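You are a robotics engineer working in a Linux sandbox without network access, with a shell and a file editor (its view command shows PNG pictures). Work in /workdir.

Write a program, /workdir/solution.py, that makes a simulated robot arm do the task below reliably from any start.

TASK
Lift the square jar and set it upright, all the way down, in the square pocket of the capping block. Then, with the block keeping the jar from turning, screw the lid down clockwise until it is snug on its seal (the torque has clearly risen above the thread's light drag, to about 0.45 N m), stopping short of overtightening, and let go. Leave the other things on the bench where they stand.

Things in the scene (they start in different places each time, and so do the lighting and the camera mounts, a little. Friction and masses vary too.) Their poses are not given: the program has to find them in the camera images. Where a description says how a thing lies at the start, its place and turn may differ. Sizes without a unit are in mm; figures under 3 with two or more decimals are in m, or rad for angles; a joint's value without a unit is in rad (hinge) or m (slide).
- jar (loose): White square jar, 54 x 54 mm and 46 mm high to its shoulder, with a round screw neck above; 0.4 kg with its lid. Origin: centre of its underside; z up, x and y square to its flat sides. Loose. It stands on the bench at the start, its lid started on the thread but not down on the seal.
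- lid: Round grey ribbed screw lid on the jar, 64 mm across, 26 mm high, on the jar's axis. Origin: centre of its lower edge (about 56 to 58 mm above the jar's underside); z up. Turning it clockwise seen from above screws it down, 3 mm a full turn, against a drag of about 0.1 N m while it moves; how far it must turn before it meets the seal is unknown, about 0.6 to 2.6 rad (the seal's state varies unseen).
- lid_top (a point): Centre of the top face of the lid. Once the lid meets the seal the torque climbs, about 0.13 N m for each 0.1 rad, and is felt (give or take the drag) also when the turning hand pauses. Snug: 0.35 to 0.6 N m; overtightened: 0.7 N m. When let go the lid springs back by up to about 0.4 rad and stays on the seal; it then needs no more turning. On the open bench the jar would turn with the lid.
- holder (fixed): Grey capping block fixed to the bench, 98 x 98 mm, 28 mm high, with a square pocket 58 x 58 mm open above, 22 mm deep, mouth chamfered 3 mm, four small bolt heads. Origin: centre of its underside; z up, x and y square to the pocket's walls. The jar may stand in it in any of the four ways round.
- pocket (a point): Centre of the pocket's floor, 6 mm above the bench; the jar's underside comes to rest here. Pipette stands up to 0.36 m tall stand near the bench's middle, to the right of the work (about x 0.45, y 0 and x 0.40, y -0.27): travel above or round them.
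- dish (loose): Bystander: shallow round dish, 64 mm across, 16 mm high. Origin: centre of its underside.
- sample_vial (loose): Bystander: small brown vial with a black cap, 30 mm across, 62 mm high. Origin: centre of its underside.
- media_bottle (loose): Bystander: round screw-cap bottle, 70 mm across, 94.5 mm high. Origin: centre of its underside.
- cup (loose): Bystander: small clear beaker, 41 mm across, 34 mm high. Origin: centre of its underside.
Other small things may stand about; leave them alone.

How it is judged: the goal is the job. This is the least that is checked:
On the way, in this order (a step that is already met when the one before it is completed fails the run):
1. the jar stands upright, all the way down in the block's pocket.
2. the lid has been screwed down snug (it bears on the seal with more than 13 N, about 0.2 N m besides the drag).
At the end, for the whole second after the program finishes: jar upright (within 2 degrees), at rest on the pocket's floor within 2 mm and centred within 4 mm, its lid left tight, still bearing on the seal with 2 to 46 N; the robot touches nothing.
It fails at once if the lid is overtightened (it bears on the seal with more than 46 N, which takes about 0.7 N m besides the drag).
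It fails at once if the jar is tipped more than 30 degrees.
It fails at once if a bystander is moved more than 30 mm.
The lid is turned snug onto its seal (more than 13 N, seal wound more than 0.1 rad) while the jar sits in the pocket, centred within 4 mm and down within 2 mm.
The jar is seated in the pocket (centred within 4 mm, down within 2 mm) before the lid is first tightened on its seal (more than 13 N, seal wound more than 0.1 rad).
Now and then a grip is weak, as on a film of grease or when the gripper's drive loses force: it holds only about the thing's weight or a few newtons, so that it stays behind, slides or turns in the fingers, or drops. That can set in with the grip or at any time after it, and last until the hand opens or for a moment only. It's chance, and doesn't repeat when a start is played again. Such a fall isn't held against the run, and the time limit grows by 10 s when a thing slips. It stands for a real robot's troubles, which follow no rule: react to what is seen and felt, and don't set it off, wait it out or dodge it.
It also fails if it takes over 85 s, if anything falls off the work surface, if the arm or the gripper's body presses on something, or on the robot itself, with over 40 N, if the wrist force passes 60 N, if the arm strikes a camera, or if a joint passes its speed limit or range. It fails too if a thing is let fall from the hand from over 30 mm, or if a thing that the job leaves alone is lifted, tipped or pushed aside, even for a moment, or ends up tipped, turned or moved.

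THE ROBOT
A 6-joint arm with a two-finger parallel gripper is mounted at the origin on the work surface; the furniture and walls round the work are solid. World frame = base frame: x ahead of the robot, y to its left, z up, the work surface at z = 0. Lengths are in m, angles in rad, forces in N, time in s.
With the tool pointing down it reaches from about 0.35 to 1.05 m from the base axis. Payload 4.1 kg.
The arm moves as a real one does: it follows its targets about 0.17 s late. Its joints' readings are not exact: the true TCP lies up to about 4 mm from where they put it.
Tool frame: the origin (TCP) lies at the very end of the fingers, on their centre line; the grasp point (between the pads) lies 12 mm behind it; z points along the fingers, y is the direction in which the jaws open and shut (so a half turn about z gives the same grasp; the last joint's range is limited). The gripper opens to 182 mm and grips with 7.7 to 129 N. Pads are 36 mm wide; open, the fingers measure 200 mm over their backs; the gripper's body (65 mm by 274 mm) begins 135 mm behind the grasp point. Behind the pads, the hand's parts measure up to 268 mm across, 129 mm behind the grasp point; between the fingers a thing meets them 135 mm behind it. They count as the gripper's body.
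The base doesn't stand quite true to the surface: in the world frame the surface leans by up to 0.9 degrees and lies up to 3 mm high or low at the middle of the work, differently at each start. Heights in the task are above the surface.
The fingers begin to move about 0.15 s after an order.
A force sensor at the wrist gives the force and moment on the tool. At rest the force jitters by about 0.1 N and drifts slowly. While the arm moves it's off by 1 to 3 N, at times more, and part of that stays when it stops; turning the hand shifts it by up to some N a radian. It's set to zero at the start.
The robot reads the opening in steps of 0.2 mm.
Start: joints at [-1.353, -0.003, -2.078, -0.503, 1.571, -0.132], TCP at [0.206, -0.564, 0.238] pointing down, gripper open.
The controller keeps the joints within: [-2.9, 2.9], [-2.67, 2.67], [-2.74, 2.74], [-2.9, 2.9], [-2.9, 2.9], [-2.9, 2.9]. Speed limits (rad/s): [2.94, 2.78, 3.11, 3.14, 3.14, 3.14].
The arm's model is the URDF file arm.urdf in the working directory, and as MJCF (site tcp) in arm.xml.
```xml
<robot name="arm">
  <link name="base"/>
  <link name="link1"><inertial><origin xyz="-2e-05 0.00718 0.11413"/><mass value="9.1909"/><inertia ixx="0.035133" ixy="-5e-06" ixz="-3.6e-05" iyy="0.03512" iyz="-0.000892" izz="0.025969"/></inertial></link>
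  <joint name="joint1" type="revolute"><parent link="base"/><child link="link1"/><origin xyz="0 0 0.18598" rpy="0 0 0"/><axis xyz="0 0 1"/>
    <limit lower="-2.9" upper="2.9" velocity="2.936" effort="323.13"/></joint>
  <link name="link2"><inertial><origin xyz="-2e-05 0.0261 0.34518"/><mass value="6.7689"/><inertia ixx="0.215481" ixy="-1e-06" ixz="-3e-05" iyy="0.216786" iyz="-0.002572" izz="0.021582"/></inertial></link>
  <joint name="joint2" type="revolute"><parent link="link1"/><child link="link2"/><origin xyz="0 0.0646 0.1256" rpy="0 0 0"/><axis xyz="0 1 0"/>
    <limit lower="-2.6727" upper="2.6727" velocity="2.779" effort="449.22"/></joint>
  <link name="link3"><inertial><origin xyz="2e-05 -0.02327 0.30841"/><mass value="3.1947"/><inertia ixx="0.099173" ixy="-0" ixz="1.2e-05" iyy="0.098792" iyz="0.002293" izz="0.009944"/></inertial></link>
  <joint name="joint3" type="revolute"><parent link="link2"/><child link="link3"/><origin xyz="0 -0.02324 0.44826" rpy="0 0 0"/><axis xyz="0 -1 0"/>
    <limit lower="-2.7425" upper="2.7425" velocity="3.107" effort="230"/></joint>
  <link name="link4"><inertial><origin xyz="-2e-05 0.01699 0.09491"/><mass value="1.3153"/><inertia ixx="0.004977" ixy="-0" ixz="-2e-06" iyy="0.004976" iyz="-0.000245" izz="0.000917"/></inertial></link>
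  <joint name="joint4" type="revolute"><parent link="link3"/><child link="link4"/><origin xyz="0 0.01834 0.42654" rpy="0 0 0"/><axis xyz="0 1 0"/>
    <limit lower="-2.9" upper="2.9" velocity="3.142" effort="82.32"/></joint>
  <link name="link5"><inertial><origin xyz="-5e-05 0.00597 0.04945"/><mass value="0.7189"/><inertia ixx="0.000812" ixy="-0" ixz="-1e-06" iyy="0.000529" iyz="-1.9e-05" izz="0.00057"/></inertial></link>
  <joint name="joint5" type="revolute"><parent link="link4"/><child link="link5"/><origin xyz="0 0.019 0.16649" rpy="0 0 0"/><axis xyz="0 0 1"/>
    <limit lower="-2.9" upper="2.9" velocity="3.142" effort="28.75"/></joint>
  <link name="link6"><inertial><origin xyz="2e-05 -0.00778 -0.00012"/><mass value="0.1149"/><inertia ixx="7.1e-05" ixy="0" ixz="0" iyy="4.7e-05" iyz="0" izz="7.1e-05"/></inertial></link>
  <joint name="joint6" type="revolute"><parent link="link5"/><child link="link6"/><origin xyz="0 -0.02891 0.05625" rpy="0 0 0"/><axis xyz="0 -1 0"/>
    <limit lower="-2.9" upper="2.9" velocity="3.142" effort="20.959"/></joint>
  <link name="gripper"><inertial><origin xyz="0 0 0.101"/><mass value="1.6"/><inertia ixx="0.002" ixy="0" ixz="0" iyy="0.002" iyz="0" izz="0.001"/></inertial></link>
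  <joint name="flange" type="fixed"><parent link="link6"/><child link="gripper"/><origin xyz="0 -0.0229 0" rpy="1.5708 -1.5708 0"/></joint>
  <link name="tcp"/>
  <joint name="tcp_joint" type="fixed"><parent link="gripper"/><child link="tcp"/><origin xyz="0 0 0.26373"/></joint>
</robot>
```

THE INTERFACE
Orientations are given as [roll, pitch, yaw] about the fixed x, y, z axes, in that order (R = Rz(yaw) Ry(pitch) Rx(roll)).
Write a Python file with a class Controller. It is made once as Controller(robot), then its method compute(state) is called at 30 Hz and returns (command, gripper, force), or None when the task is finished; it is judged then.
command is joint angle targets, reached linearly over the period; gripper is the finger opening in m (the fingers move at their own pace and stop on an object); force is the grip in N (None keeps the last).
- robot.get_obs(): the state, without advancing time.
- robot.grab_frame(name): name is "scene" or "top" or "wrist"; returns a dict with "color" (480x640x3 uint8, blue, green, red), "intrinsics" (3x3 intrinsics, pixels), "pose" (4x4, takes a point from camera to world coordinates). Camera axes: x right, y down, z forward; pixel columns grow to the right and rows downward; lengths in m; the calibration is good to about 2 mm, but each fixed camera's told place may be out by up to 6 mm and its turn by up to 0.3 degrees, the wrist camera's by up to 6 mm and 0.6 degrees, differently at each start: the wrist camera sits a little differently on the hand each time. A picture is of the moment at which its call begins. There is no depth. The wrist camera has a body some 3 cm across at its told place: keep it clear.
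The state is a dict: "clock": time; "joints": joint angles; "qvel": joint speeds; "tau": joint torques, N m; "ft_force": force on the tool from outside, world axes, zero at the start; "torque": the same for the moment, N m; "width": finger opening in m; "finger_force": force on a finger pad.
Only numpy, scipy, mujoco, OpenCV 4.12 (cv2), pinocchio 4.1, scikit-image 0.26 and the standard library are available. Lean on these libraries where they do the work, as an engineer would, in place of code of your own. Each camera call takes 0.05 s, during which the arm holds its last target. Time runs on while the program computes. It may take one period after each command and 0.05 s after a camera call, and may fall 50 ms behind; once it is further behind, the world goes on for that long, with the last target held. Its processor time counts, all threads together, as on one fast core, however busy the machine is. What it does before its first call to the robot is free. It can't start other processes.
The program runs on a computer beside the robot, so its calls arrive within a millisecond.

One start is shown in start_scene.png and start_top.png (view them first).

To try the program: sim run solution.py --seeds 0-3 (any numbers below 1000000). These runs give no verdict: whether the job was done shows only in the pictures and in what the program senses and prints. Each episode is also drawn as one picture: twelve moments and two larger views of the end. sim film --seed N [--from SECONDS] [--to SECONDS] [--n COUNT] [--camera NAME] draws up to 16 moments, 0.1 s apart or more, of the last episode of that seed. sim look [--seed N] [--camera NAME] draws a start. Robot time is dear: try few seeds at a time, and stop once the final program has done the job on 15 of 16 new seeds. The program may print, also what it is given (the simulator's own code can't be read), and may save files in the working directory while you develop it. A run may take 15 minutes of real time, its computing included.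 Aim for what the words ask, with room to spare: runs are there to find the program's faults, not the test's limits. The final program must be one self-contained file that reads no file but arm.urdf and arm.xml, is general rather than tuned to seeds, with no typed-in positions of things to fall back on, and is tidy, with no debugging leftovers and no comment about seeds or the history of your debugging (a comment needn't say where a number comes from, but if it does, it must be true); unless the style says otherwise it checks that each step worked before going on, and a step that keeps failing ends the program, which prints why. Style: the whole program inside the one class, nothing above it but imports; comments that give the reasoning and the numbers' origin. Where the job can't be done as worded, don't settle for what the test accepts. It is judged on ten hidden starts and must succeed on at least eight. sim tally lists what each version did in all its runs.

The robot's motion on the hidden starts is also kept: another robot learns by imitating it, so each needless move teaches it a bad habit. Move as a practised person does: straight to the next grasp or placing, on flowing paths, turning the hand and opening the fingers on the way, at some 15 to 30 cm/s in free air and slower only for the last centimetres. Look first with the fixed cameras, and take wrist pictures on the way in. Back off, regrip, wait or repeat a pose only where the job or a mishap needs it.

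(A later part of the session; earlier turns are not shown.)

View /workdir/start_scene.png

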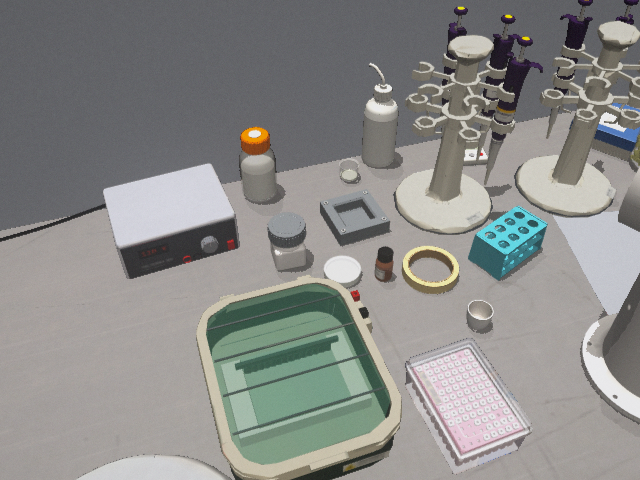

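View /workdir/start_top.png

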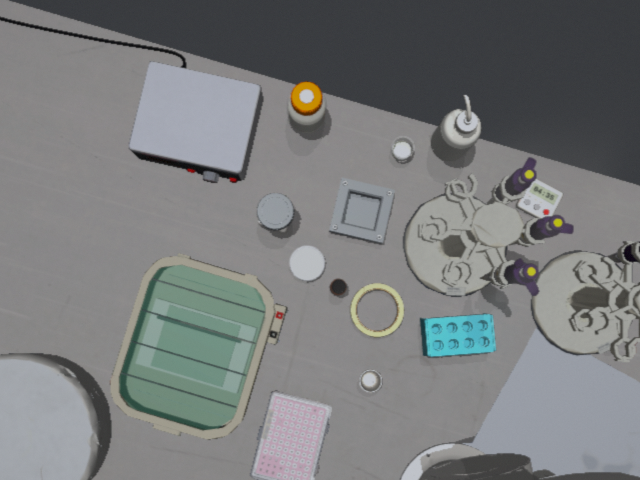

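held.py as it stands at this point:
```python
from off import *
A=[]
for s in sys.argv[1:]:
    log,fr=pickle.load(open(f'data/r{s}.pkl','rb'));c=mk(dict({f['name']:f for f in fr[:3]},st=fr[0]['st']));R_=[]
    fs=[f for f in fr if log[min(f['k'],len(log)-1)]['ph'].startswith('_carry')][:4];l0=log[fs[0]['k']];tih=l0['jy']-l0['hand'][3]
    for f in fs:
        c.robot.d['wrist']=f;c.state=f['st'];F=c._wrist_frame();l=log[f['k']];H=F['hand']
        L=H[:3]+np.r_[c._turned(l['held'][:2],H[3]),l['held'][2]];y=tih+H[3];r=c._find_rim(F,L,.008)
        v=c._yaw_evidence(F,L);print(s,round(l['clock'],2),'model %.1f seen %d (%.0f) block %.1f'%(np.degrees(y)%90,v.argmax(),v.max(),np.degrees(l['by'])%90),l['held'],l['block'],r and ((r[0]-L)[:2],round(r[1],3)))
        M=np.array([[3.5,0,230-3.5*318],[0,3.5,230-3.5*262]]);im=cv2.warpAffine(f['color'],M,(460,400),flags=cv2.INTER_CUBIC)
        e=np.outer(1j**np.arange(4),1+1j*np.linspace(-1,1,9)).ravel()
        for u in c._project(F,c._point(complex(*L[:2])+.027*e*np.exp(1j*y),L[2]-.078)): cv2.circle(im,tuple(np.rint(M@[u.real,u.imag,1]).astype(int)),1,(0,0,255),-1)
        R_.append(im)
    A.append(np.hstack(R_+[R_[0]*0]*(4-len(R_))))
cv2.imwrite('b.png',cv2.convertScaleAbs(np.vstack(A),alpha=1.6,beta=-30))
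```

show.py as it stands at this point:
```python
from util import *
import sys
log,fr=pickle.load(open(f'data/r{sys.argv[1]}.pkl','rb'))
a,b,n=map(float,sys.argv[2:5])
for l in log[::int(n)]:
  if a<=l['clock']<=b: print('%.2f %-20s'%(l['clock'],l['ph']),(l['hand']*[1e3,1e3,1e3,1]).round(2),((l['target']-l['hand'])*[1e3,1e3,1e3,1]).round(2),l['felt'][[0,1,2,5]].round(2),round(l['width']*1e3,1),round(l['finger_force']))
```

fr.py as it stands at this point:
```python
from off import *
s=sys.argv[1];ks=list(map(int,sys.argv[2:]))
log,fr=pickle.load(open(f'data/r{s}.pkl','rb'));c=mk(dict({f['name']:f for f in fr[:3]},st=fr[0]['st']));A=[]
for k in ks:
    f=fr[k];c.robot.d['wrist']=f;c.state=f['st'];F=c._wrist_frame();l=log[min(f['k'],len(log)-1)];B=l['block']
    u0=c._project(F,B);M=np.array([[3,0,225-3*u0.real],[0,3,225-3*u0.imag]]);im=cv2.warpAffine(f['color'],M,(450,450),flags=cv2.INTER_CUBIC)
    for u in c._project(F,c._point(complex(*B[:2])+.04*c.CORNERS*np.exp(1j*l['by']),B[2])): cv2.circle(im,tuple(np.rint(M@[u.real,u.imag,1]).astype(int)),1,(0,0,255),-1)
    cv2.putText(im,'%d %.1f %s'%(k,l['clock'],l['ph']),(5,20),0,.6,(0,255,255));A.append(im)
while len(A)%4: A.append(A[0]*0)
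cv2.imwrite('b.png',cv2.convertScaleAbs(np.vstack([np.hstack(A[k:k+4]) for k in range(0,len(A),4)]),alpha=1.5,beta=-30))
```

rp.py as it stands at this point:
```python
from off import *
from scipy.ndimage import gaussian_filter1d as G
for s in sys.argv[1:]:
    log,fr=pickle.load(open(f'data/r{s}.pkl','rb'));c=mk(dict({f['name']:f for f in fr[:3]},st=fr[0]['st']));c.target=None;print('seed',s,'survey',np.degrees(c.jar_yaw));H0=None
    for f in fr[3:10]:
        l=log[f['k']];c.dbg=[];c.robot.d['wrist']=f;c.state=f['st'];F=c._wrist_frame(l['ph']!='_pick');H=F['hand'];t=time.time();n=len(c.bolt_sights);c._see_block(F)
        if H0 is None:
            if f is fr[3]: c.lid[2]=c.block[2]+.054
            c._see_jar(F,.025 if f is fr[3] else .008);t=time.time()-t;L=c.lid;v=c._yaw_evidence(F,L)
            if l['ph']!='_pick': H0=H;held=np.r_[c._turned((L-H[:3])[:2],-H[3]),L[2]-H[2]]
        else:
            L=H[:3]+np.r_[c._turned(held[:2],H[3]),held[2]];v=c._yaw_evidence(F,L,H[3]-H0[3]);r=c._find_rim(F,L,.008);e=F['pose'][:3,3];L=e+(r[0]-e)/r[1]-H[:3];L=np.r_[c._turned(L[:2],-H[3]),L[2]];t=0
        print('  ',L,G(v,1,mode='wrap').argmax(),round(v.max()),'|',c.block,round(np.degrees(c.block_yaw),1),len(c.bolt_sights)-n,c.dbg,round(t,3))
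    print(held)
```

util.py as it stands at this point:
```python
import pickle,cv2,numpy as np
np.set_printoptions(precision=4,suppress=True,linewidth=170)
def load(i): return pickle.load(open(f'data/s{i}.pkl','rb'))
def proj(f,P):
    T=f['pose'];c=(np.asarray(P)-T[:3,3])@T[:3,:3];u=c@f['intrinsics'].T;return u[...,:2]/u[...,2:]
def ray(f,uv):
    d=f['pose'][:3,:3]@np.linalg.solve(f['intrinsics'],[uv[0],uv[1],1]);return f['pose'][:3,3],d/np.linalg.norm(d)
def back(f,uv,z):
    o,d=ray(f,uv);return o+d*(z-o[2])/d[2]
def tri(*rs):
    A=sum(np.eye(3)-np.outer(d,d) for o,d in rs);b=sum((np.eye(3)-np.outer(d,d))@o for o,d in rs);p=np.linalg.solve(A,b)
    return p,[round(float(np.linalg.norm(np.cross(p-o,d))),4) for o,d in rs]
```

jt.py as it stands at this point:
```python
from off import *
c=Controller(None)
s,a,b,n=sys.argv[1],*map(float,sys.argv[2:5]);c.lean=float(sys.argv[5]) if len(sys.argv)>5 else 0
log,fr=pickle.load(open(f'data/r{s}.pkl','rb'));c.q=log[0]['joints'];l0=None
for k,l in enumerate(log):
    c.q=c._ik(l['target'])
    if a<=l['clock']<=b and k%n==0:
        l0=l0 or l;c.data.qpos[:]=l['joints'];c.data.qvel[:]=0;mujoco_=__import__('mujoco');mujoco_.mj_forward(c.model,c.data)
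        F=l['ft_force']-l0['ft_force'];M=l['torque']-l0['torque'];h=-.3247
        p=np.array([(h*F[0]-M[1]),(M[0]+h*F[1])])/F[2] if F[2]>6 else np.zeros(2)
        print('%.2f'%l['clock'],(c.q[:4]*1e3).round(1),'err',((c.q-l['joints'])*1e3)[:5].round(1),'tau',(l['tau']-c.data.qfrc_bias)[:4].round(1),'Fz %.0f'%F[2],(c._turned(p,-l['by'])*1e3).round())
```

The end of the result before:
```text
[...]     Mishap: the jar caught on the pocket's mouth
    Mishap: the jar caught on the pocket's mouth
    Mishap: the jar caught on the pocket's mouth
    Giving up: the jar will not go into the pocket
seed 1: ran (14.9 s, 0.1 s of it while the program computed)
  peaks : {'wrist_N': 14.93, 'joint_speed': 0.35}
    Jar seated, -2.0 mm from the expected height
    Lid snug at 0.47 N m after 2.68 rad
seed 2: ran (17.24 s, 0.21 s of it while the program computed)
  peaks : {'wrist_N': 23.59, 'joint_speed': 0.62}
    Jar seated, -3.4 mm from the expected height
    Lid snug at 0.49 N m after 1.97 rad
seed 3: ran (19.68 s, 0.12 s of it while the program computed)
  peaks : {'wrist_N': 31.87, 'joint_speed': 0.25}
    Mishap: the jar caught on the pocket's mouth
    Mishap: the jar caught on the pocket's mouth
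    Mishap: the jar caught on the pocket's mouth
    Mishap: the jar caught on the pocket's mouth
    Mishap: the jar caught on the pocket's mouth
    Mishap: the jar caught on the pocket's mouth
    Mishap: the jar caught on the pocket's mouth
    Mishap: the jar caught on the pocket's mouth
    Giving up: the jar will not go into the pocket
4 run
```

```bash
cd /workdir; python3 held.py 0 3; cp b.png c.png; python3 show.py 0 8.9 13 3; python3 show.py 3 8 12 3;python3 fr.py 3 3 4 5 6 7 8 9; cp b.png a.png; python3 fr.py 0 3 4 8 9; python3 -c "
import cv2,numpy as np
cv2.imwrite('a.png',np.vstack([cv2.imread('a.png'),cv2.imread('b.png')]))"
```

View /workdir/a.png

```text
0 6.17 model 11.0 seen 11 (33) block 69.9 [0.002  0.0001 0.0228] [0.5925 0.1977 0.0314] (array([ 0.0002, -0.0002]), np.float64(1.004))
0 6.68 model 11.0 seen 11 (26) block 69.9 [0.002  0.0001 0.0228] [0.5925 0.1977 0.0314] (array([0.    , 0.0007]), np.float64(1.012))
0 7.73 model 76.8 seen 82 (16) block 70.1 [0.002  0.0001 0.0228] [0.5959 0.198  0.031 ] (array([-0.0003, -0.0002]), np.float64(0.986))
0 8.12 model 71.6 seen 77 (17) block 70.1 [0.002  0.0001 0.0192] [0.5959 0.198  0.031 ] (array([-0.0007, -0.0002]), np.float64(1.022))
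3 5.68 model 43.0 seen 44 (25) block 3.1 [ 0.0004 -0.0006  0.0198] [0.5023 0.3059 0.032 ] (array([ 0.0003, -0.0001]), np.float64(1.003))
3 6.2 model 43.0 seen 51 (20) block 3.1 [ 0.0004 -0.0006  0.0164] [0.5023 0.3059 0.032 ] (array([-0.0009, -0.0001]), np.float64(1.011))
3 6.85 model 66.2 seen 69 (18) block 3.1 [ 0.0004 -0.0006  0.0164] [0.5021 0.3054 0.0326] (array([-0.0023, -0.0004]), np.float64(0.997))
3 7.3 model 81.4 seen 89 (16) block 3.3 [ 0.0004 -0.0006  0.0164] [0.5009 0.306  0.0313] (array([-0.0011, -0.0002]), np.float64(1.026))
8.93 _seat_settle         [595.28 199.23 100.27  -0.44] [-1.08 -1.99  5.83  0.01] [0.3  1.49 2.53 0.01] 63.3 40
9.03 _seat_settle         [593.59 197.86 101.4   -0.44] [ 0.6  -0.62  4.7   0.01] [ 0.35  0.76 -3.81 -0.02] 63.3 40
9.13 _seat_lower          [593.44 197.25 103.38  -0.44] [ 0.76 -0.01  1.39  0.  ] [ 0.51  1.05 -3.62 -0.01] 63.3 40
9.23 _seat_lower          [594.03 197.25 104.66  -0.44] [ 0.17 -0.02 -1.89  0.  ] [ 0.48  1.14 -3.67 -0.02] 63.3 40
9.33 _seat_lower          [594.23 197.29 104.82  -0.44] [-0.04 -0.06 -4.05  0.  ] [ 0.79  1.33 -3.61 -0.  ] 63.3 40
9.43 _seat_lower          [594.23 197.3  104.75  -0.44] [-0.04 -0.06 -5.98  0.  ] [ 0.63  1.33 -3.65 -0.01] 63.3 40
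9.53 _seat_lower          [595.68 197.58 104.14  -0.44] [-1.49 -0.35 -6.87  0.  ] [ 0.74  1.24 -3.5  -0.02] 63.3 40
9.63 _seat_lower          [596.52 197.74 101.94  -0.44] [-2.33 -0.51 -5.16  0.  ] [ 1.    1.13 -3.44 -0.01] 63.3 40
9.73 _seat_lower          [597.04 197.8  100.23  -0.44] [-2.85 -0.57 -3.96  0.  ] [ 0.87  0.57 -2.23 -0.  ] 63.3 40
9.83 _seat_move           [597.84 197.95 100.06  -0.44] [-3.5  -0.69  1.39  0.  ] [-1.32 -0.83  6.82  0.01] 63.3 40
9.93 _seat_move           [597.9  197.96 100.05  -0.44] [-3.15 -0.6   5.45  0.  ] [-1.73 -0.99  8.33  0.  ] 63.3 40
10.03 _seat_settle         [596.36 197.72 100.33  -0.44] [-1.55 -0.34  5.75  0.  ] [ 1.05  1.78 -1.03 -0.02] 63.3 40
10.13 _seat_settle         [594.31 197.31 101.89  -0.43] [0.49 0.06 4.18 0.  ] [ 0.71  1.48 -4.31 -0.02] 63.3 40
10.23 _seat_lower          [593.96 197.24 103.75  -0.43] [0.85 0.13 0.99 0.  ] [ 0.63  1.52 -3.63 -0.01] 63.3 40
10.33 _seat_lower          [593.9  197.23 104.32  -0.43] [ 0.91  0.14 -1.57  0.  ] [ 0.8   1.17 -3.72 -0.01] 63.3 40
10.43 _seat_lower          [593.9  197.23 104.32  -0.43] [ 0.9   0.15 -3.57  0.  ] [ 0.82  1.22 -3.84 -0.02] 63.3 40
10.53 _seat_lower          [593.88 197.23 104.14  -0.43] [ 0.93  0.15 -5.4   0.  ] [ 0.68  1.22 -3.73 -0.02] 63.3 40
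10.63 _seat_lower          [595.26 197.5  103.21  -0.43] [-0.45 -0.12 -6.47  0.  ] [ 0.87  1.01 -3.3  -0.02] 63.3 40
10.73 _seat_lower          [596.16 197.67 100.94  -0.43] [-1.35 -0.3  -5.19  0.  ] [ 1.05  1.1  -3.33 -0.01] 63.3 40
10.83 _seat_move           [597.84 197.74  99.9   -0.43] [-3.08 -0.35  0.58  0.  ] [-1.41 -1.72 11.35  0.02] 63.3 40
10.93 _seat_move           [598.38 197.71  99.82  -0.43] [-3.9  -0.18  4.7   0.01] [-3.93 -2.73 21.57  0.04] 63.3 40
11.03 _seat_settle         [597.62 197.65 100.17  -0.43] [-3.24 -0.08  5.73  0.01] [-0.63  0.35  9.22 -0.01] 63.3 40
11.13 _seat_settle         [595.04 197.15 101.08  -0.42] [-0.67  0.42  4.82  0.  ] [ 0.59  1.17 -3.89 -0.01] 63.3 40
11.23 _seat_lower          [594.35 197.02 103.14  -0.42] [0.03 0.55 2.09 0.  ] [ 0.29  1.51 -3.92 -0.01] 63.3 40
11.33 _seat_lower          [594.2  196.99 104.29  -0.42] [ 0.18  0.58 -1.05  0.  ] [ 0.32  1.18 -3.69 -0.01] 63.3 40
11.43 _seat_lower          [594.22 196.99 104.36  -0.42] [ 0.16  0.58 -3.12  0.  ] [ 0.48  1.32 -3.88 -0.02] 63.3 40
11.53 _seat_lower          [594.22 196.99 104.36  -0.42] [ 0.15  0.57 -5.13  0.  ] [ 0.43  1.36 -4.04 -0.01] 63.3 40
11.63 _seat_lower          [595.09 197.16 103.97  -0.42] [-0.71  0.41 -6.74  0.  ] [ 0.22  1.28 -3.57 -0.01] 63.3 40
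11.73 _seat_lower          [596.27 197.4  102.18  -0.42] [-1.89  0.17 -5.45  0.  ] [ 0.84  1.07 -3.39 -0.  ] 63.3 40
11.83 _seat_lower          [596.9  197.47 100.2   -0.42] [-2.52  0.1  -3.96  0.  ] [ 0.92  0.67 -1.91  0.  ] 63.3 40
11.93 _seat_move           [597.89 197.63  99.98  -0.42] [-3.34 -0.14  1.4   0.  ] [-1.18 -1.94 10.53  0.02] 63.3 40
12.03 _seat_move           [597.85 197.62  99.91  -0.42] [-2.76 -0.36  5.52  0.01] [-1.59 -2.07 15.51  0.01] 63.3 40
12.13 _seat_settle         [596.48 197.44 100.24  -0.41] [-1.31 -0.21  5.77  0.01] [ 1.45  1.38  2.27 -0.03] 63.3 40
12.23 _seat_settle         [594.12 196.97 101.1   -0.41] [1.05 0.25 4.9  0.  ] [ 0.55  1.26 -4.02 -0.02] 63.3 40
12.33 _seat_lower          [593.6  196.88 102.71  -0.41] [1.56 0.35 2.97 0.  ] [ 0.48  1.57 -3.65 -0.01] 63.3 40
12.43 _seat_lower          [593.43 196.84 103.52  -0.41] [1.73 0.39 1.66 0.  ] [ 0.44  1.51 -3.63 -0.  ] 63.3 40
12.53 _seat_lower          [593.42 196.84 103.65  -0.41] [ 1.74  0.39  1.02 -0.  ] [ 0.64  1.48 -3.7  -0.01] 63.3 40
12.63 _seat_lower          [593.42 196.84 103.65  -0.41] [ 1.74  0.39  0.52 -0.  ] [ 0.73  1.44 -3.75 -0.01] 63.3 40
12.73 _seat_lower          [593.42 196.84 103.65  -0.41] [ 1.74  0.39  0.03 -0.  ] [ 0.67  1.42 -3.83 -0.02] 63.3 40
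12.83 _seat_lower          [593.42 196.84 103.65  -0.41] [ 1.74  0.39 -0.48 -0.  ] [ 0.73  1.42 -3.75 -0.  ] 63.3 40
12.93 _seat_lower          [593.42 196.84 103.65  -0.41] [ 1.74  0.39 -0.97 -0.  ] [ 0.7   1.47 -3.76 -0.01] 63.3 40
8.02 _seat_lower          [500.65 306.16 101.04   1.  ] [-0.54 -0.2  -4.29  0.  ] [-1.33  0.35  1.11 -0.03] 63.2 40
8.12 _seat_move           [501.83 306.89 100.43   1.  ] [-1.77 -0.79  0.58 -0.  ] [-2.7   1.9  10.27 -0.05] 63.2 40
8.22 _seat_move           [502.36 307.34 100.1    1.  ] [-2.65 -0.29  4.95 -0.01] [-3.99  3.51 17.64 -0.04] 63.2 40
8.32 _seat_settle         [501.8  307.18 100.32   1.  ] [-2.21  0.19  6.11 -0.01] [-0.64  0.47 10.71  0.01] 63.2 40
8.42 _seat_settle         [499.53 306.68 101.12   0.99] [ 0.06  0.69  5.31 -0.01] [ 0.88 -1.27  1.96  0.01] 63.2 40
8.52 _seat_lower          [497.64 306.3  101.76   0.99] [ 1.95  1.07  4.51 -0.  ] [-0.12 -0.39 -3.63 -0.01] 63.2 40
8.62 _seat_lower          [497.09 306.23 102.56   0.99] [ 2.5   1.14  3.21 -0.  ] [-0.22 -0.2  -4.59 -0.  ] 63.2 40
8.72 _seat_lower          [497.06 306.25 103.05   0.99] [ 2.53  1.12  2.22 -0.  ] [-0.2  -0.08 -4.43  0.  ] 63.2 40
8.82 _seat_lower          [497.08 306.25 103.1    0.99] [ 2.51  1.12  1.66 -0.  ] [-0.17 -0.06 -4.53 -0.01] 63.2 40
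8.92 _seat_lower          [497.24 306.33 103.24   0.98] [ 2.35  1.04  1.03 -0.  ] [-0.33 -0.24 -4.71  0.  ] 63.2 40
9.02 _seat_lower          [498.3  306.8  104.12   0.98] [ 1.29  0.57 -0.36 -0.  ] [ 0.13 -0.23 -4.5  -0.01] 63.2 40
9.12 _seat_lower          [498.73 306.98 104.47   0.98] [ 0.86  0.39 -1.71 -0.  ] [-0.05 -0.01 -4.52 -0.01] 63.2 40
9.22 _seat_lower          [498.73 306.99 104.48   0.98] [ 0.86  0.38 -3.71 -0.  ] [-0.29 -0.23 -4.55 -0.01] 63.2 40
9.32 _seat_lower          [499.84 307.48 104.55   0.98] [-0.25 -0.11 -5.79 -0.  ] [-0.65 -0.4  -4.23 -0.02] 63.2 40
9.42 _seat_lower          [500.77 307.89 102.89   0.98] [-1.18 -0.52 -5.13 -0.  ] [-0.56 -0.23 -4.22 -0.  ] 63.2 40
9.52 _seat_lower          [501.55 308.29 101.05   0.98] [-1.96 -0.92 -4.29 -0.  ] [-1.53  0.23  0.27 -0.01] 63.2 40
9.62 _seat_move           [502.68 308.74 100.85   0.98] [-3.14 -1.18  1.39 -0.  ] [-5.01 -1.43 14.97 -0.06] 63.2 40
9.72 _seat_move           [502.88 308.77 100.85   0.98] [-3.49 -0.64  5.44 -0.01] [-4.26 -2.96 17.58 -0.02] 63.2 40
9.82 _seat_settle         [501.33 308.11 101.23   0.97] [-1.96  0.1   5.64 -0.01] [ 1.07 -0.24  1.63  0.03] 63.2 40
9.92 _seat_settle         [498.95 307.26 102.37   0.97] [ 0.42  0.95  4.49 -0.  ] [-0.31 -0.47 -3.97  0.  ] 63.2 40
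10.02 _seat_lower          [498.19 307.75 104.08   0.97] [ 1.17  0.46  2.45 -0.  ] [-0.33 -0.35 -4.33 -0.01] 63.2 40
10.12 _seat_lower          [498.95 308.35 105.65   0.97] [ 0.41 -0.14 -0.62 -0.  ] [-0.27  0.01 -4.44 -0.01] 63.2 40
10.22 _seat_lower          [499.26 308.49 105.99   0.97] [ 0.1  -0.28 -2.96 -0.  ] [-0.13 -0.32 -4.27 -0.01] 63.2 40
10.32 _seat_lower          [499.26 308.49 105.99   0.97] [ 0.1  -0.28 -4.96 -0.  ] [-0.26 -0.4  -4.39 -0.01] 63.2 40
10.42 _seat_lower          [499.79 308.72 105.67   0.97] [-0.43 -0.51 -6.64 -0.  ] [-0.71 -0.51 -4.41 -0.  ] 63.2 40
10.52 _seat_lower          [501.13 309.32 104.24   0.97] [-1.76 -1.11 -5.71 -0.  ] [-0.55 -0.23 -4.01 -0.01] 63.2 40
10.62 _seat_lower          [501.59 309.53 102.14   0.97] [-2.22 -1.32 -4.11 -0.  ] [-0.24 -0.25 -4.58 -0.01] 63.2 40
10.72 _seat_lower          [502.07 309.73 101.18   0.97] [-2.7  -1.52 -3.66 -0.  ] [-0.62 -0.5  -3.39 -0.01] 63.2 40
10.82 _seat_move           [502.53 309.94 101.01   0.97] [-3.1  -1.61  0.58 -0.  ] [-1.26 -0.79  2.74 -0.02] 63.2 40
10.92 _seat_move           [502.49 309.92 100.86   0.97] [-2.64 -0.78  4.78 -0.  ] [-2.02 -1.1  12.08 -0.02] 63.2 40
11.02 _seat_settle         [501.83 309.63 101.06   0.96] [-1.84 -0.21  5.95 -0.  ] [ 0.28 -0.14  5.63  0.01] 63.2 40
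11.12 _seat_settle         [499.03 308.39 101.45   0.96] [ 0.97  1.04  5.56 -0.  ] [ 0.31 -0.01 -2.17  0.01] 63.2 40
11.22 _seat_lower          [497.97 307.92 102.85   0.96] [2.03 1.51 3.99 0.  ] [-0.24 -0.32 -4.41 -0.  ] 63.2 40
11.32 _seat_lower          [497.69 307.79 103.73   0.96] [2.3  1.63 2.62 0.  ] [-0.42 -0.28 -4.48 -0.01] 63.2 40
11.42 _seat_lower          [497.7  307.8  103.97   0.96] [2.29 1.62 1.88 0.  ] [-0.39 -0.25 -4.75 -0.  ] 63.2 40
11.52 _seat_lower          [498.83 308.3  104.92   0.96] [1.16 1.12 0.43 0.  ] [-0.47 -0.12 -4.72 -0.  ] 63.2 40
11.62 _seat_lower          [499.53 308.61 105.5    0.96] [ 0.46  0.81 -1.16  0.  ] [-0.24 -0.19 -4.3  -0.01] 63.2 40
11.72 _seat_lower          [499.25 309.21 105.55   0.96] [ 0.75  0.21 -3.21 -0.  ] [-0.17 -0.4  -4.59 -0.  ] 63.2 40
11.82 _seat_lower          [499.09 309.58 105.47   0.96] [ 0.9  -0.16 -5.13 -0.  ] [-0.76 -0.38 -4.84 -0.01] 63.2 40
11.92 _seat_lower          [500.51 310.23 104.83   0.96] [-0.52 -0.81 -6.49 -0.  ] [ 0.04 -0.19 -4.06 -0.  ] 63.2 40
```

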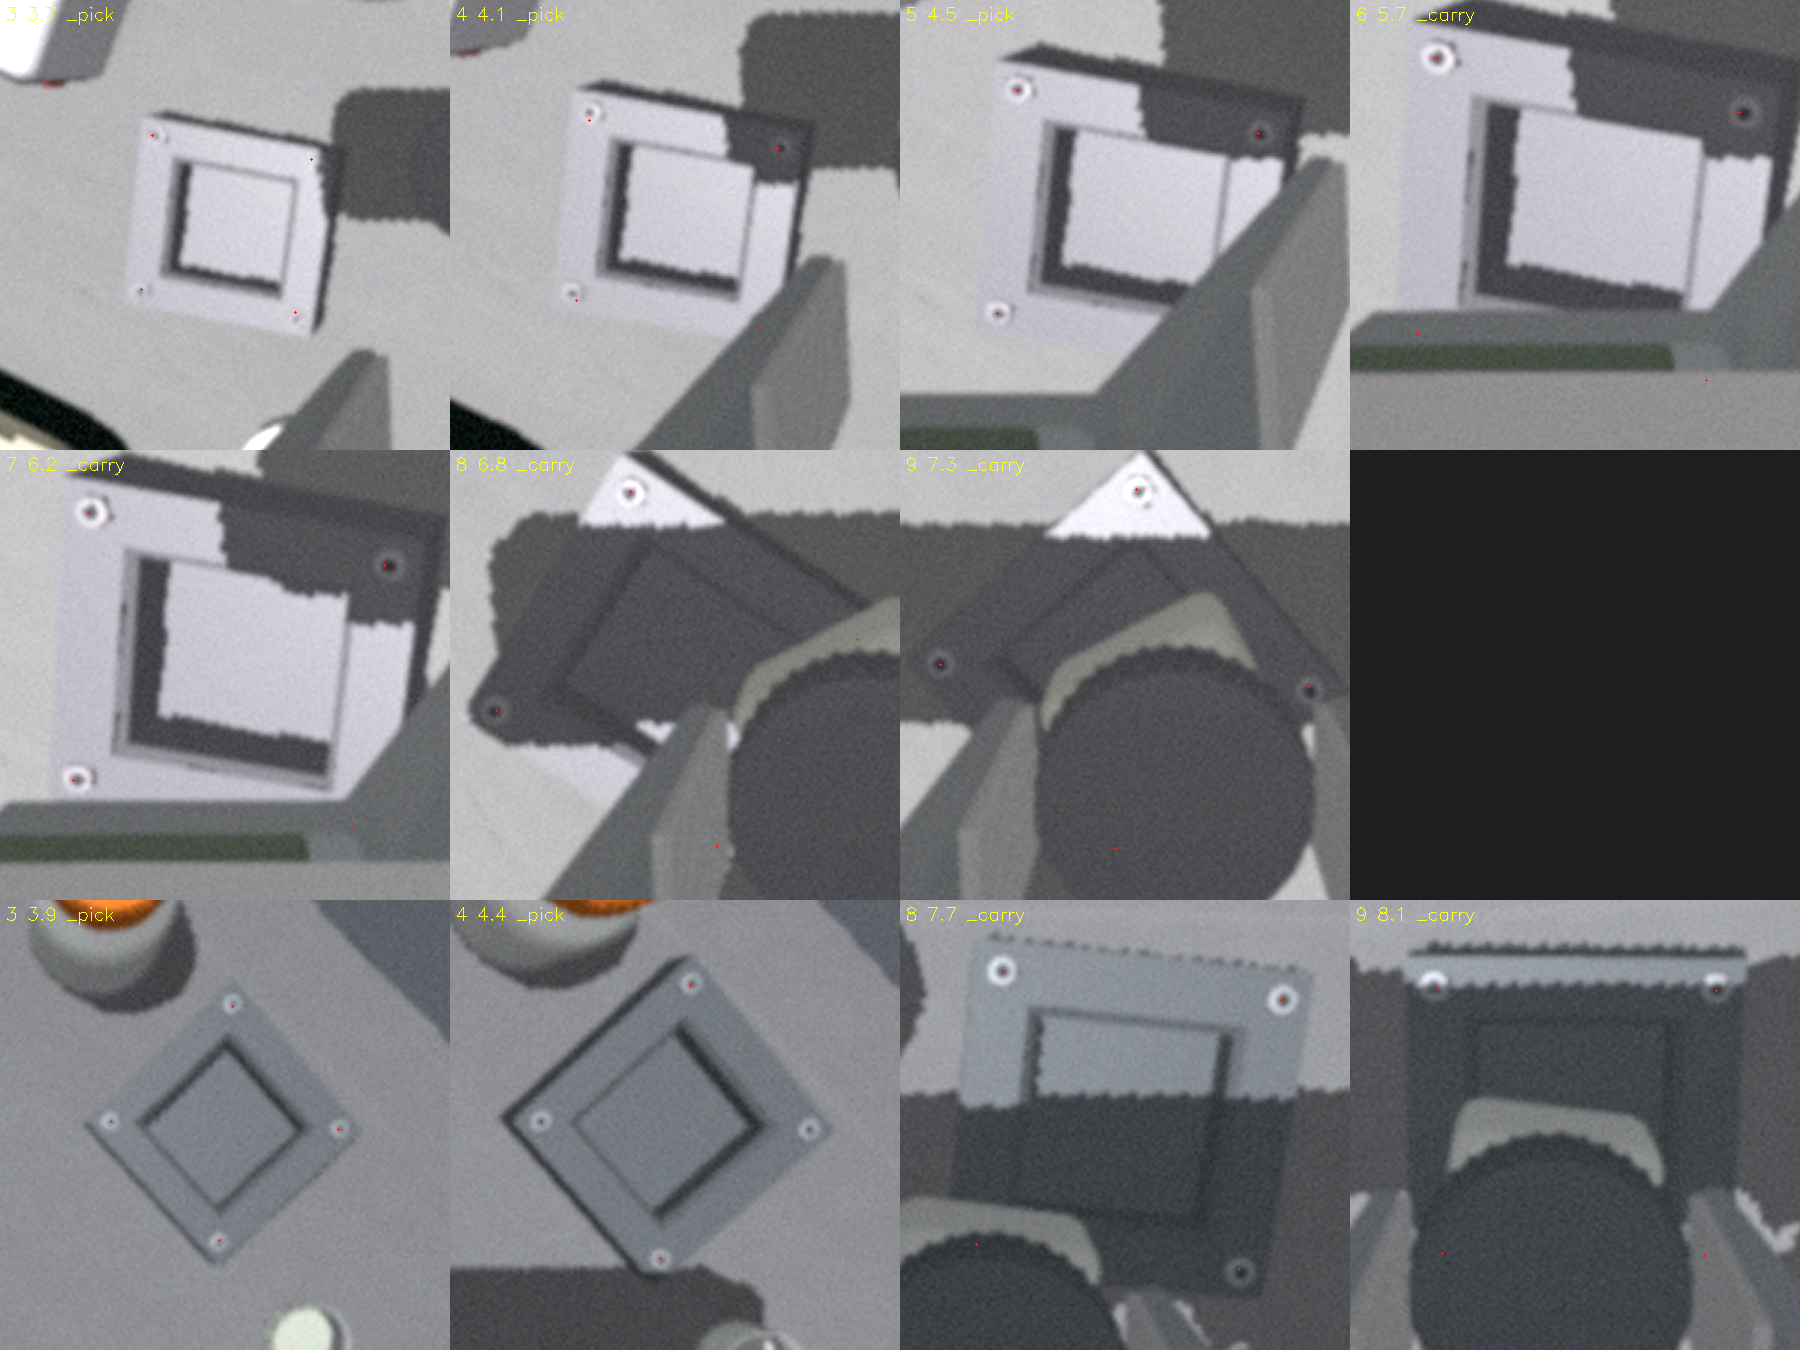

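View /workdir/c.png

```bash
cd /workdir; python3 rp.py 0 3 | cut -c1-75; python3 show.py 3 5.4 6.4 3;python3 show.py 0 5.9 6.9 3; python3 show.py 0 8.2 8.9 2; python3 -c "
from util import *
for s in (0,3):
  log,fr=pickle.load(open(f'data/r{s}.pkl','rb'));print([(round(np.degrees(log[f['k']]['jy'])),log[f['k']]['lid'][2].round(4)) for f in fr[3:10]])"; python3 jt.py 0 8.5 12 2 .04| cut -c1-5,95- | grep -v "\[0. 0"; python3 jt.py 3 7.8 12 2| cut -c1-5,90- | grep -v "\[0. 0"
```

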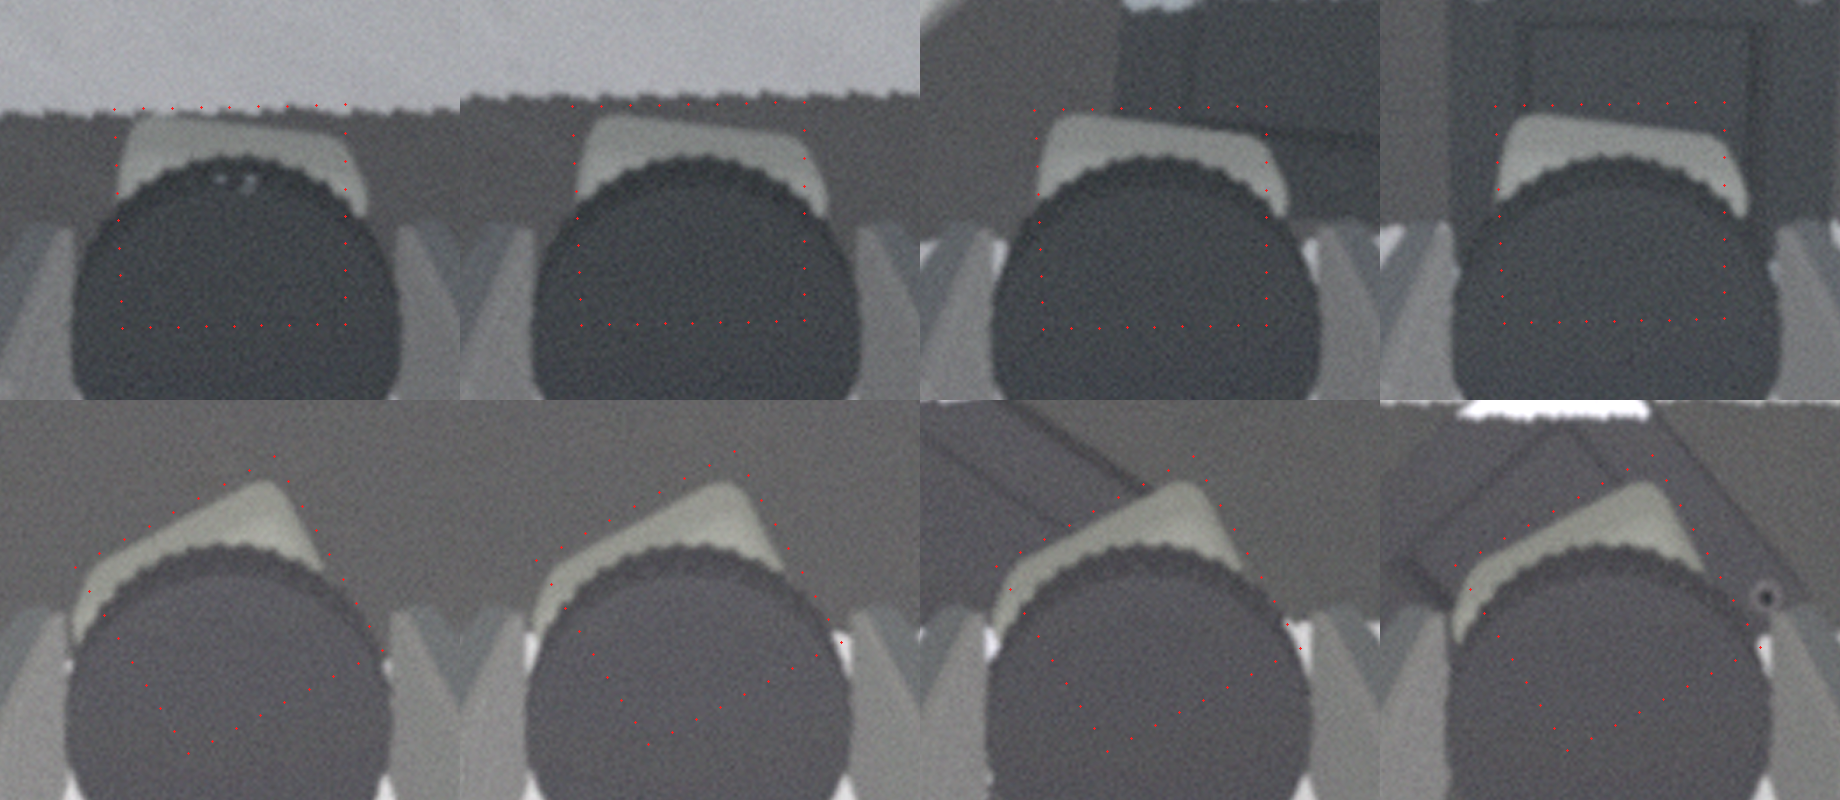

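```text
seed 0 survey 77.0
   [0.4634 0.4207 0.0853] 3 35 | [0.5958 0.1976 0.0313] 69.9 4 [] 0.023
   [0.4615 0.4196 0.0853] 6 19 | [0.5939 0.1978 0.0329] 69.9 4 [] 0.017
   [0.4619 0.4189 0.0853] 1 29 | [0.5925 0.1977 0.0314] 69.9 4 [] 0.017
   [0.4608 0.4187 0.0863] 4 46 | [0.5927 0.1972 0.0319] 70.0 2 [] 0.016
   [-0.0036  0.      0.014 ] 3 50 | [0.5925 0.1974 0.0322] 70.0 3 [] 0
   [-0.0034 -0.0003  0.014 ] 3 52 | [0.5959 0.1983 0.0318] 70.2 3 [] 0
   [-0.0041 -0.0003  0.0127] 3 54 | [0.5959 0.1983 0.0318] 70.2 0 [] 0
[-0.0042 -0.0003  0.0122]
seed 3 survey 43.0
   [0.5657 0.1852 0.083 ] 41 6 | [0.504 0.308 0.029] 5.0 0 [] 0.015
   [0.5658 0.1841 0.083 ] 42 13 | [0.5   0.306 0.029] 5.0 0 [] 0.015
   [0.5665 0.1841 0.083 ] 41 27 | [0.5023 0.3059 0.032 ] 3.1 3 [] 0.021
   [0.5638 0.1835 0.082 ] 41 58 | [0.5028 0.3047 0.0333] 3.0 2 [] 0.016
   [-0.0058 -0.      0.0091] 42 64 | [0.5028 0.3044 0.0333] 3.0 3 [] 0
   [-0.0064  0.0002  0.0078] 41 51 | [0.5022 0.3052 0.033 ] 3.0 1 [] 0
   [-0.0064  0.0002  0.0077] 41 53 | [0.5009 0.3058 0.032 ] 3.0 1 [] 0
[-0.0061 -0.0001  0.0084]
5.42 _pick_grip           [569.63 185.01  74.78   0.24] [ 0.01 -0.   -1.49 -0.  ] [-0.01  0.05 -0.02  0.  ] 82.1 0
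5.52 _pick_grip           [569.63 185.02  73.74   0.24] [ 0.01 -0.01 -0.45 -0.  ] [ 0.03 -0.   -0.02  0.  ] 81.0 0
5.62 _pick_grip           [569.72 185.13  73.57   0.24] [-0.09 -0.12 -0.28 -0.  ] [-0.37  3.25  0.57 -0.01] 63.3 42
5.77 _carry               [569.75 185.06  73.56   0.24] [-0.11 -0.05  1.13 -0.  ] [-0.13  0.2  -0.37 -0.01] 63.2 40
5.87 _carry               [569.75 185.06  73.56   0.24] [-0.11 -0.05  4.1  -0.  ] [-0.17  0.43 -0.29 -0.01] 63.2 40
5.97 _carry               [569.74 185.05  73.58   0.24] [-0.11 -0.05 10.9  -0.  ] [-0.05  0.58 -1.08  0.  ] 63.2 40
6.07 _carry               [567.4  184.61  74.58   0.24] [ 2.15  0.54 22.23  0.  ] [ 0.33  0.07 -4.92 -0.01] 63.2 40
6.17 _carry               [563.87 183.96  80.32   0.24] [ 2.78  6.35 29.23  0.04] [ 0.01 -0.3  -5.68 -0.  ] 63.2 40
6.32 _carry               [563.52 186.9   99.45   0.26] [-3.9  15.88 15.25  0.09] [-0.71 -0.51 -4.51 -0.01] 63.2 40
5.93 _pick_grip           [464.72 419.6   74.87   0.18] [ 0.1  -0.12 -1.07 -0.  ] [ 0.04 -0.01  0.1   0.  ] 82.1 0
6.03 _pick_grip           [464.73 419.6   74.12   0.18] [ 0.1  -0.13 -0.32 -0.  ] [-0.02  0.05 -0.03 -0.  ] 76.6 0
6.13 _pick_grip           [464.8  419.72  74.09   0.18] [ 0.03 -0.24 -0.28 -0.  ] [ 1.41 -2.19 -0.15 -0.  ] 63.3 40
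6.28 _carry               [464.8  419.7   74.07   0.18] [ 0.03 -0.23  1.85 -0.  ] [-0.09  0.11 -0.25  0.01] 63.3 40
6.38 _carry               [464.81 419.71  74.07   0.18] [ 0.02 -0.23  5.89 -0.  ] [-0.01  0.06  0.1  -0.  ] 63.3 40
6.48 _carry               [464.63 419.59  74.22   0.18] [ 0.2  -0.11 14.15 -0.  ] [ 0.21  0.38 -1.58  0.  ] 63.3 40
6.58 _carry               [462.08 417.81  76.32   0.18] [ 3.87 -0.31 25.65 -0.01] [-0.52 -0.07 -5.08 -0.  ] 63.3 40
6.68 _carry               [459.38 415.93  84.1    0.18] [12.81 -9.4  25.83 -0.03] [-0.08 -0.06 -5.19  0.  ] 63.3 40
6.83 _carry               [463.23 416.61 104.64   0.17] [ 19.48 -28.58   5.89  -0.07] [-1.13  1.01 -2.72  0.  ] 63.3 40
8.23 _carry               [589.11 203.65 107.79  -0.35] [ 4.38 -4.91 -3.48 -0.03] [ 0.63  0.9  -3.33 -0.02] 63.3 40
8.30 _carry               [589.86 201.23 106.02  -0.36] [ 3.9  -2.62 -3.6  -0.04] [ 0.93  0.85 -3.38 -0.01] 63.3 40
8.37 _carry               [590.35 199.6  104.08  -0.37] [ 3.53 -0.96 -3.25 -0.04] [ 0.44  0.38 -3.73 -0.01] 63.3 40
8.43 _carry               [591.76 198.95 102.84  -0.38] [ 2.24 -0.26 -2.85 -0.05] [ 0.26  0.61 -3.72 -0.01] 63.3 40
8.50 _seat_lower          [592.77 198.81 101.6   -0.4 ] [ 1.3  -0.08 -1.93 -0.05] [ 0.56  1.03 -3.68 -0.03] 63.3 40
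8.57 _seat_lower          [593.41 198.88 100.59  -0.42] [ 0.67 -0.15 -2.26 -0.03] [ 0.84  1.42 -4.01 -0.02] 63.3 40
8.63 _seat_lower          [594.08 199.01 100.16  -0.43] [-0.01 -0.28 -3.16 -0.02] [ 0.43  0.63 -2.07 -0.01] 63.3 40
8.70 _seat_move           [595.   199.19 100.1   -0.44] [-0.92 -0.6   0.58 -0.01] [-0.8   0.41  2.76  0.02] 63.3 40
8.77 _seat_move           [595.86 199.32  99.97  -0.44] [-1.73 -1.34  3.14  0.  ] [-1.48 -0.18  8.89  0.05] 63.3 40
8.83 _seat_move           [595.88 199.32  99.93  -0.44] [-1.7  -1.94  5.59  0.01] [-2.09 -1.05 12.66  0.07] 63.3 40
8.90 _seat_settle         [595.79 199.39 100.13  -0.44] [-1.6  -2.16  5.97  0.01] [-0.72  0.27  7.3   0.04] 63.3 40
[(3, np.float64(0.0853)), (4, np.float64(0.0869)), (2, np.float64(0.0958)), (11, np.float64(0.0969)), (11, np.float64(0.0969)), (11, np.float64(0.0969)), (16, np.float64(0.0969))]
[(42, np.float64(0.083)), (42, np.float64(0.083)), (41, np.float64(0.0953)), (43, np.float64(0.0934)), (50, np.float64(0.0934)), (50, np.float64(0.0934)), (50, np.float64(0.0934))]
8.70 7.9  -5.5] Fz 9 [10.  5.]
8.77 7.5  -3.3] Fz 17 [-5. 15.]
8.83 1.9   1.2] Fz 16 [3. 5.]
9.77 4.8  -5.2] Fz 9 [5. 4.]
9.83 8.2  -4.7] Fz 12 [2. 7.]
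9.90 2.5   0.1] Fz 12 [2. 7.]
10.8314.1  -2.8] Fz 22 [-1.  5.]
10.9012.   -1.2] Fz 26 [-6.  6.]
10.97-6.5   5.9] Fz 23 [-8.  6.]
11.9026.   -4.3] Fz 14 [ 1. 17.]
11.9721.5  -2.3] Fz 19 [-2.  9.]
8.02 .3 -19.7  -5. ] Fz 9 [  9. -37.]
8.08 2.6  -4. ] Fz 15 [  5. -33.]
8.15 4.2  -2.4] Fz 21 [  9. -29.]
8.22 .7 -19.    1.7] Fz 22 [  8. -29.]
8.28 .  -12.    9.2] Fz 14 [  8. -44.]
8.35 .9  -5.9   7.4] Fz 9 [  4. -42.]
9.55  -3.9] Fz 17 [  5. -14.]
9.62  -3.6] Fz 21 [  9. -10.]
9.68   3.2  1.6] Fz 22 [  6. -11.]
9.75 .8  10.5   8.4] Fz 9 [-16. -39.]
10.8222.1  -4.9] Fz 11 [ -5. -16.]
10.889.  -19.7  -2.1] Fz 17 [  1. -10.]
10.958.4 -12.6   5.5] Fz 16 [ -4. -16.]
11.024.5  -2.9   7.3] Fz 7 [-17. -36.]
```

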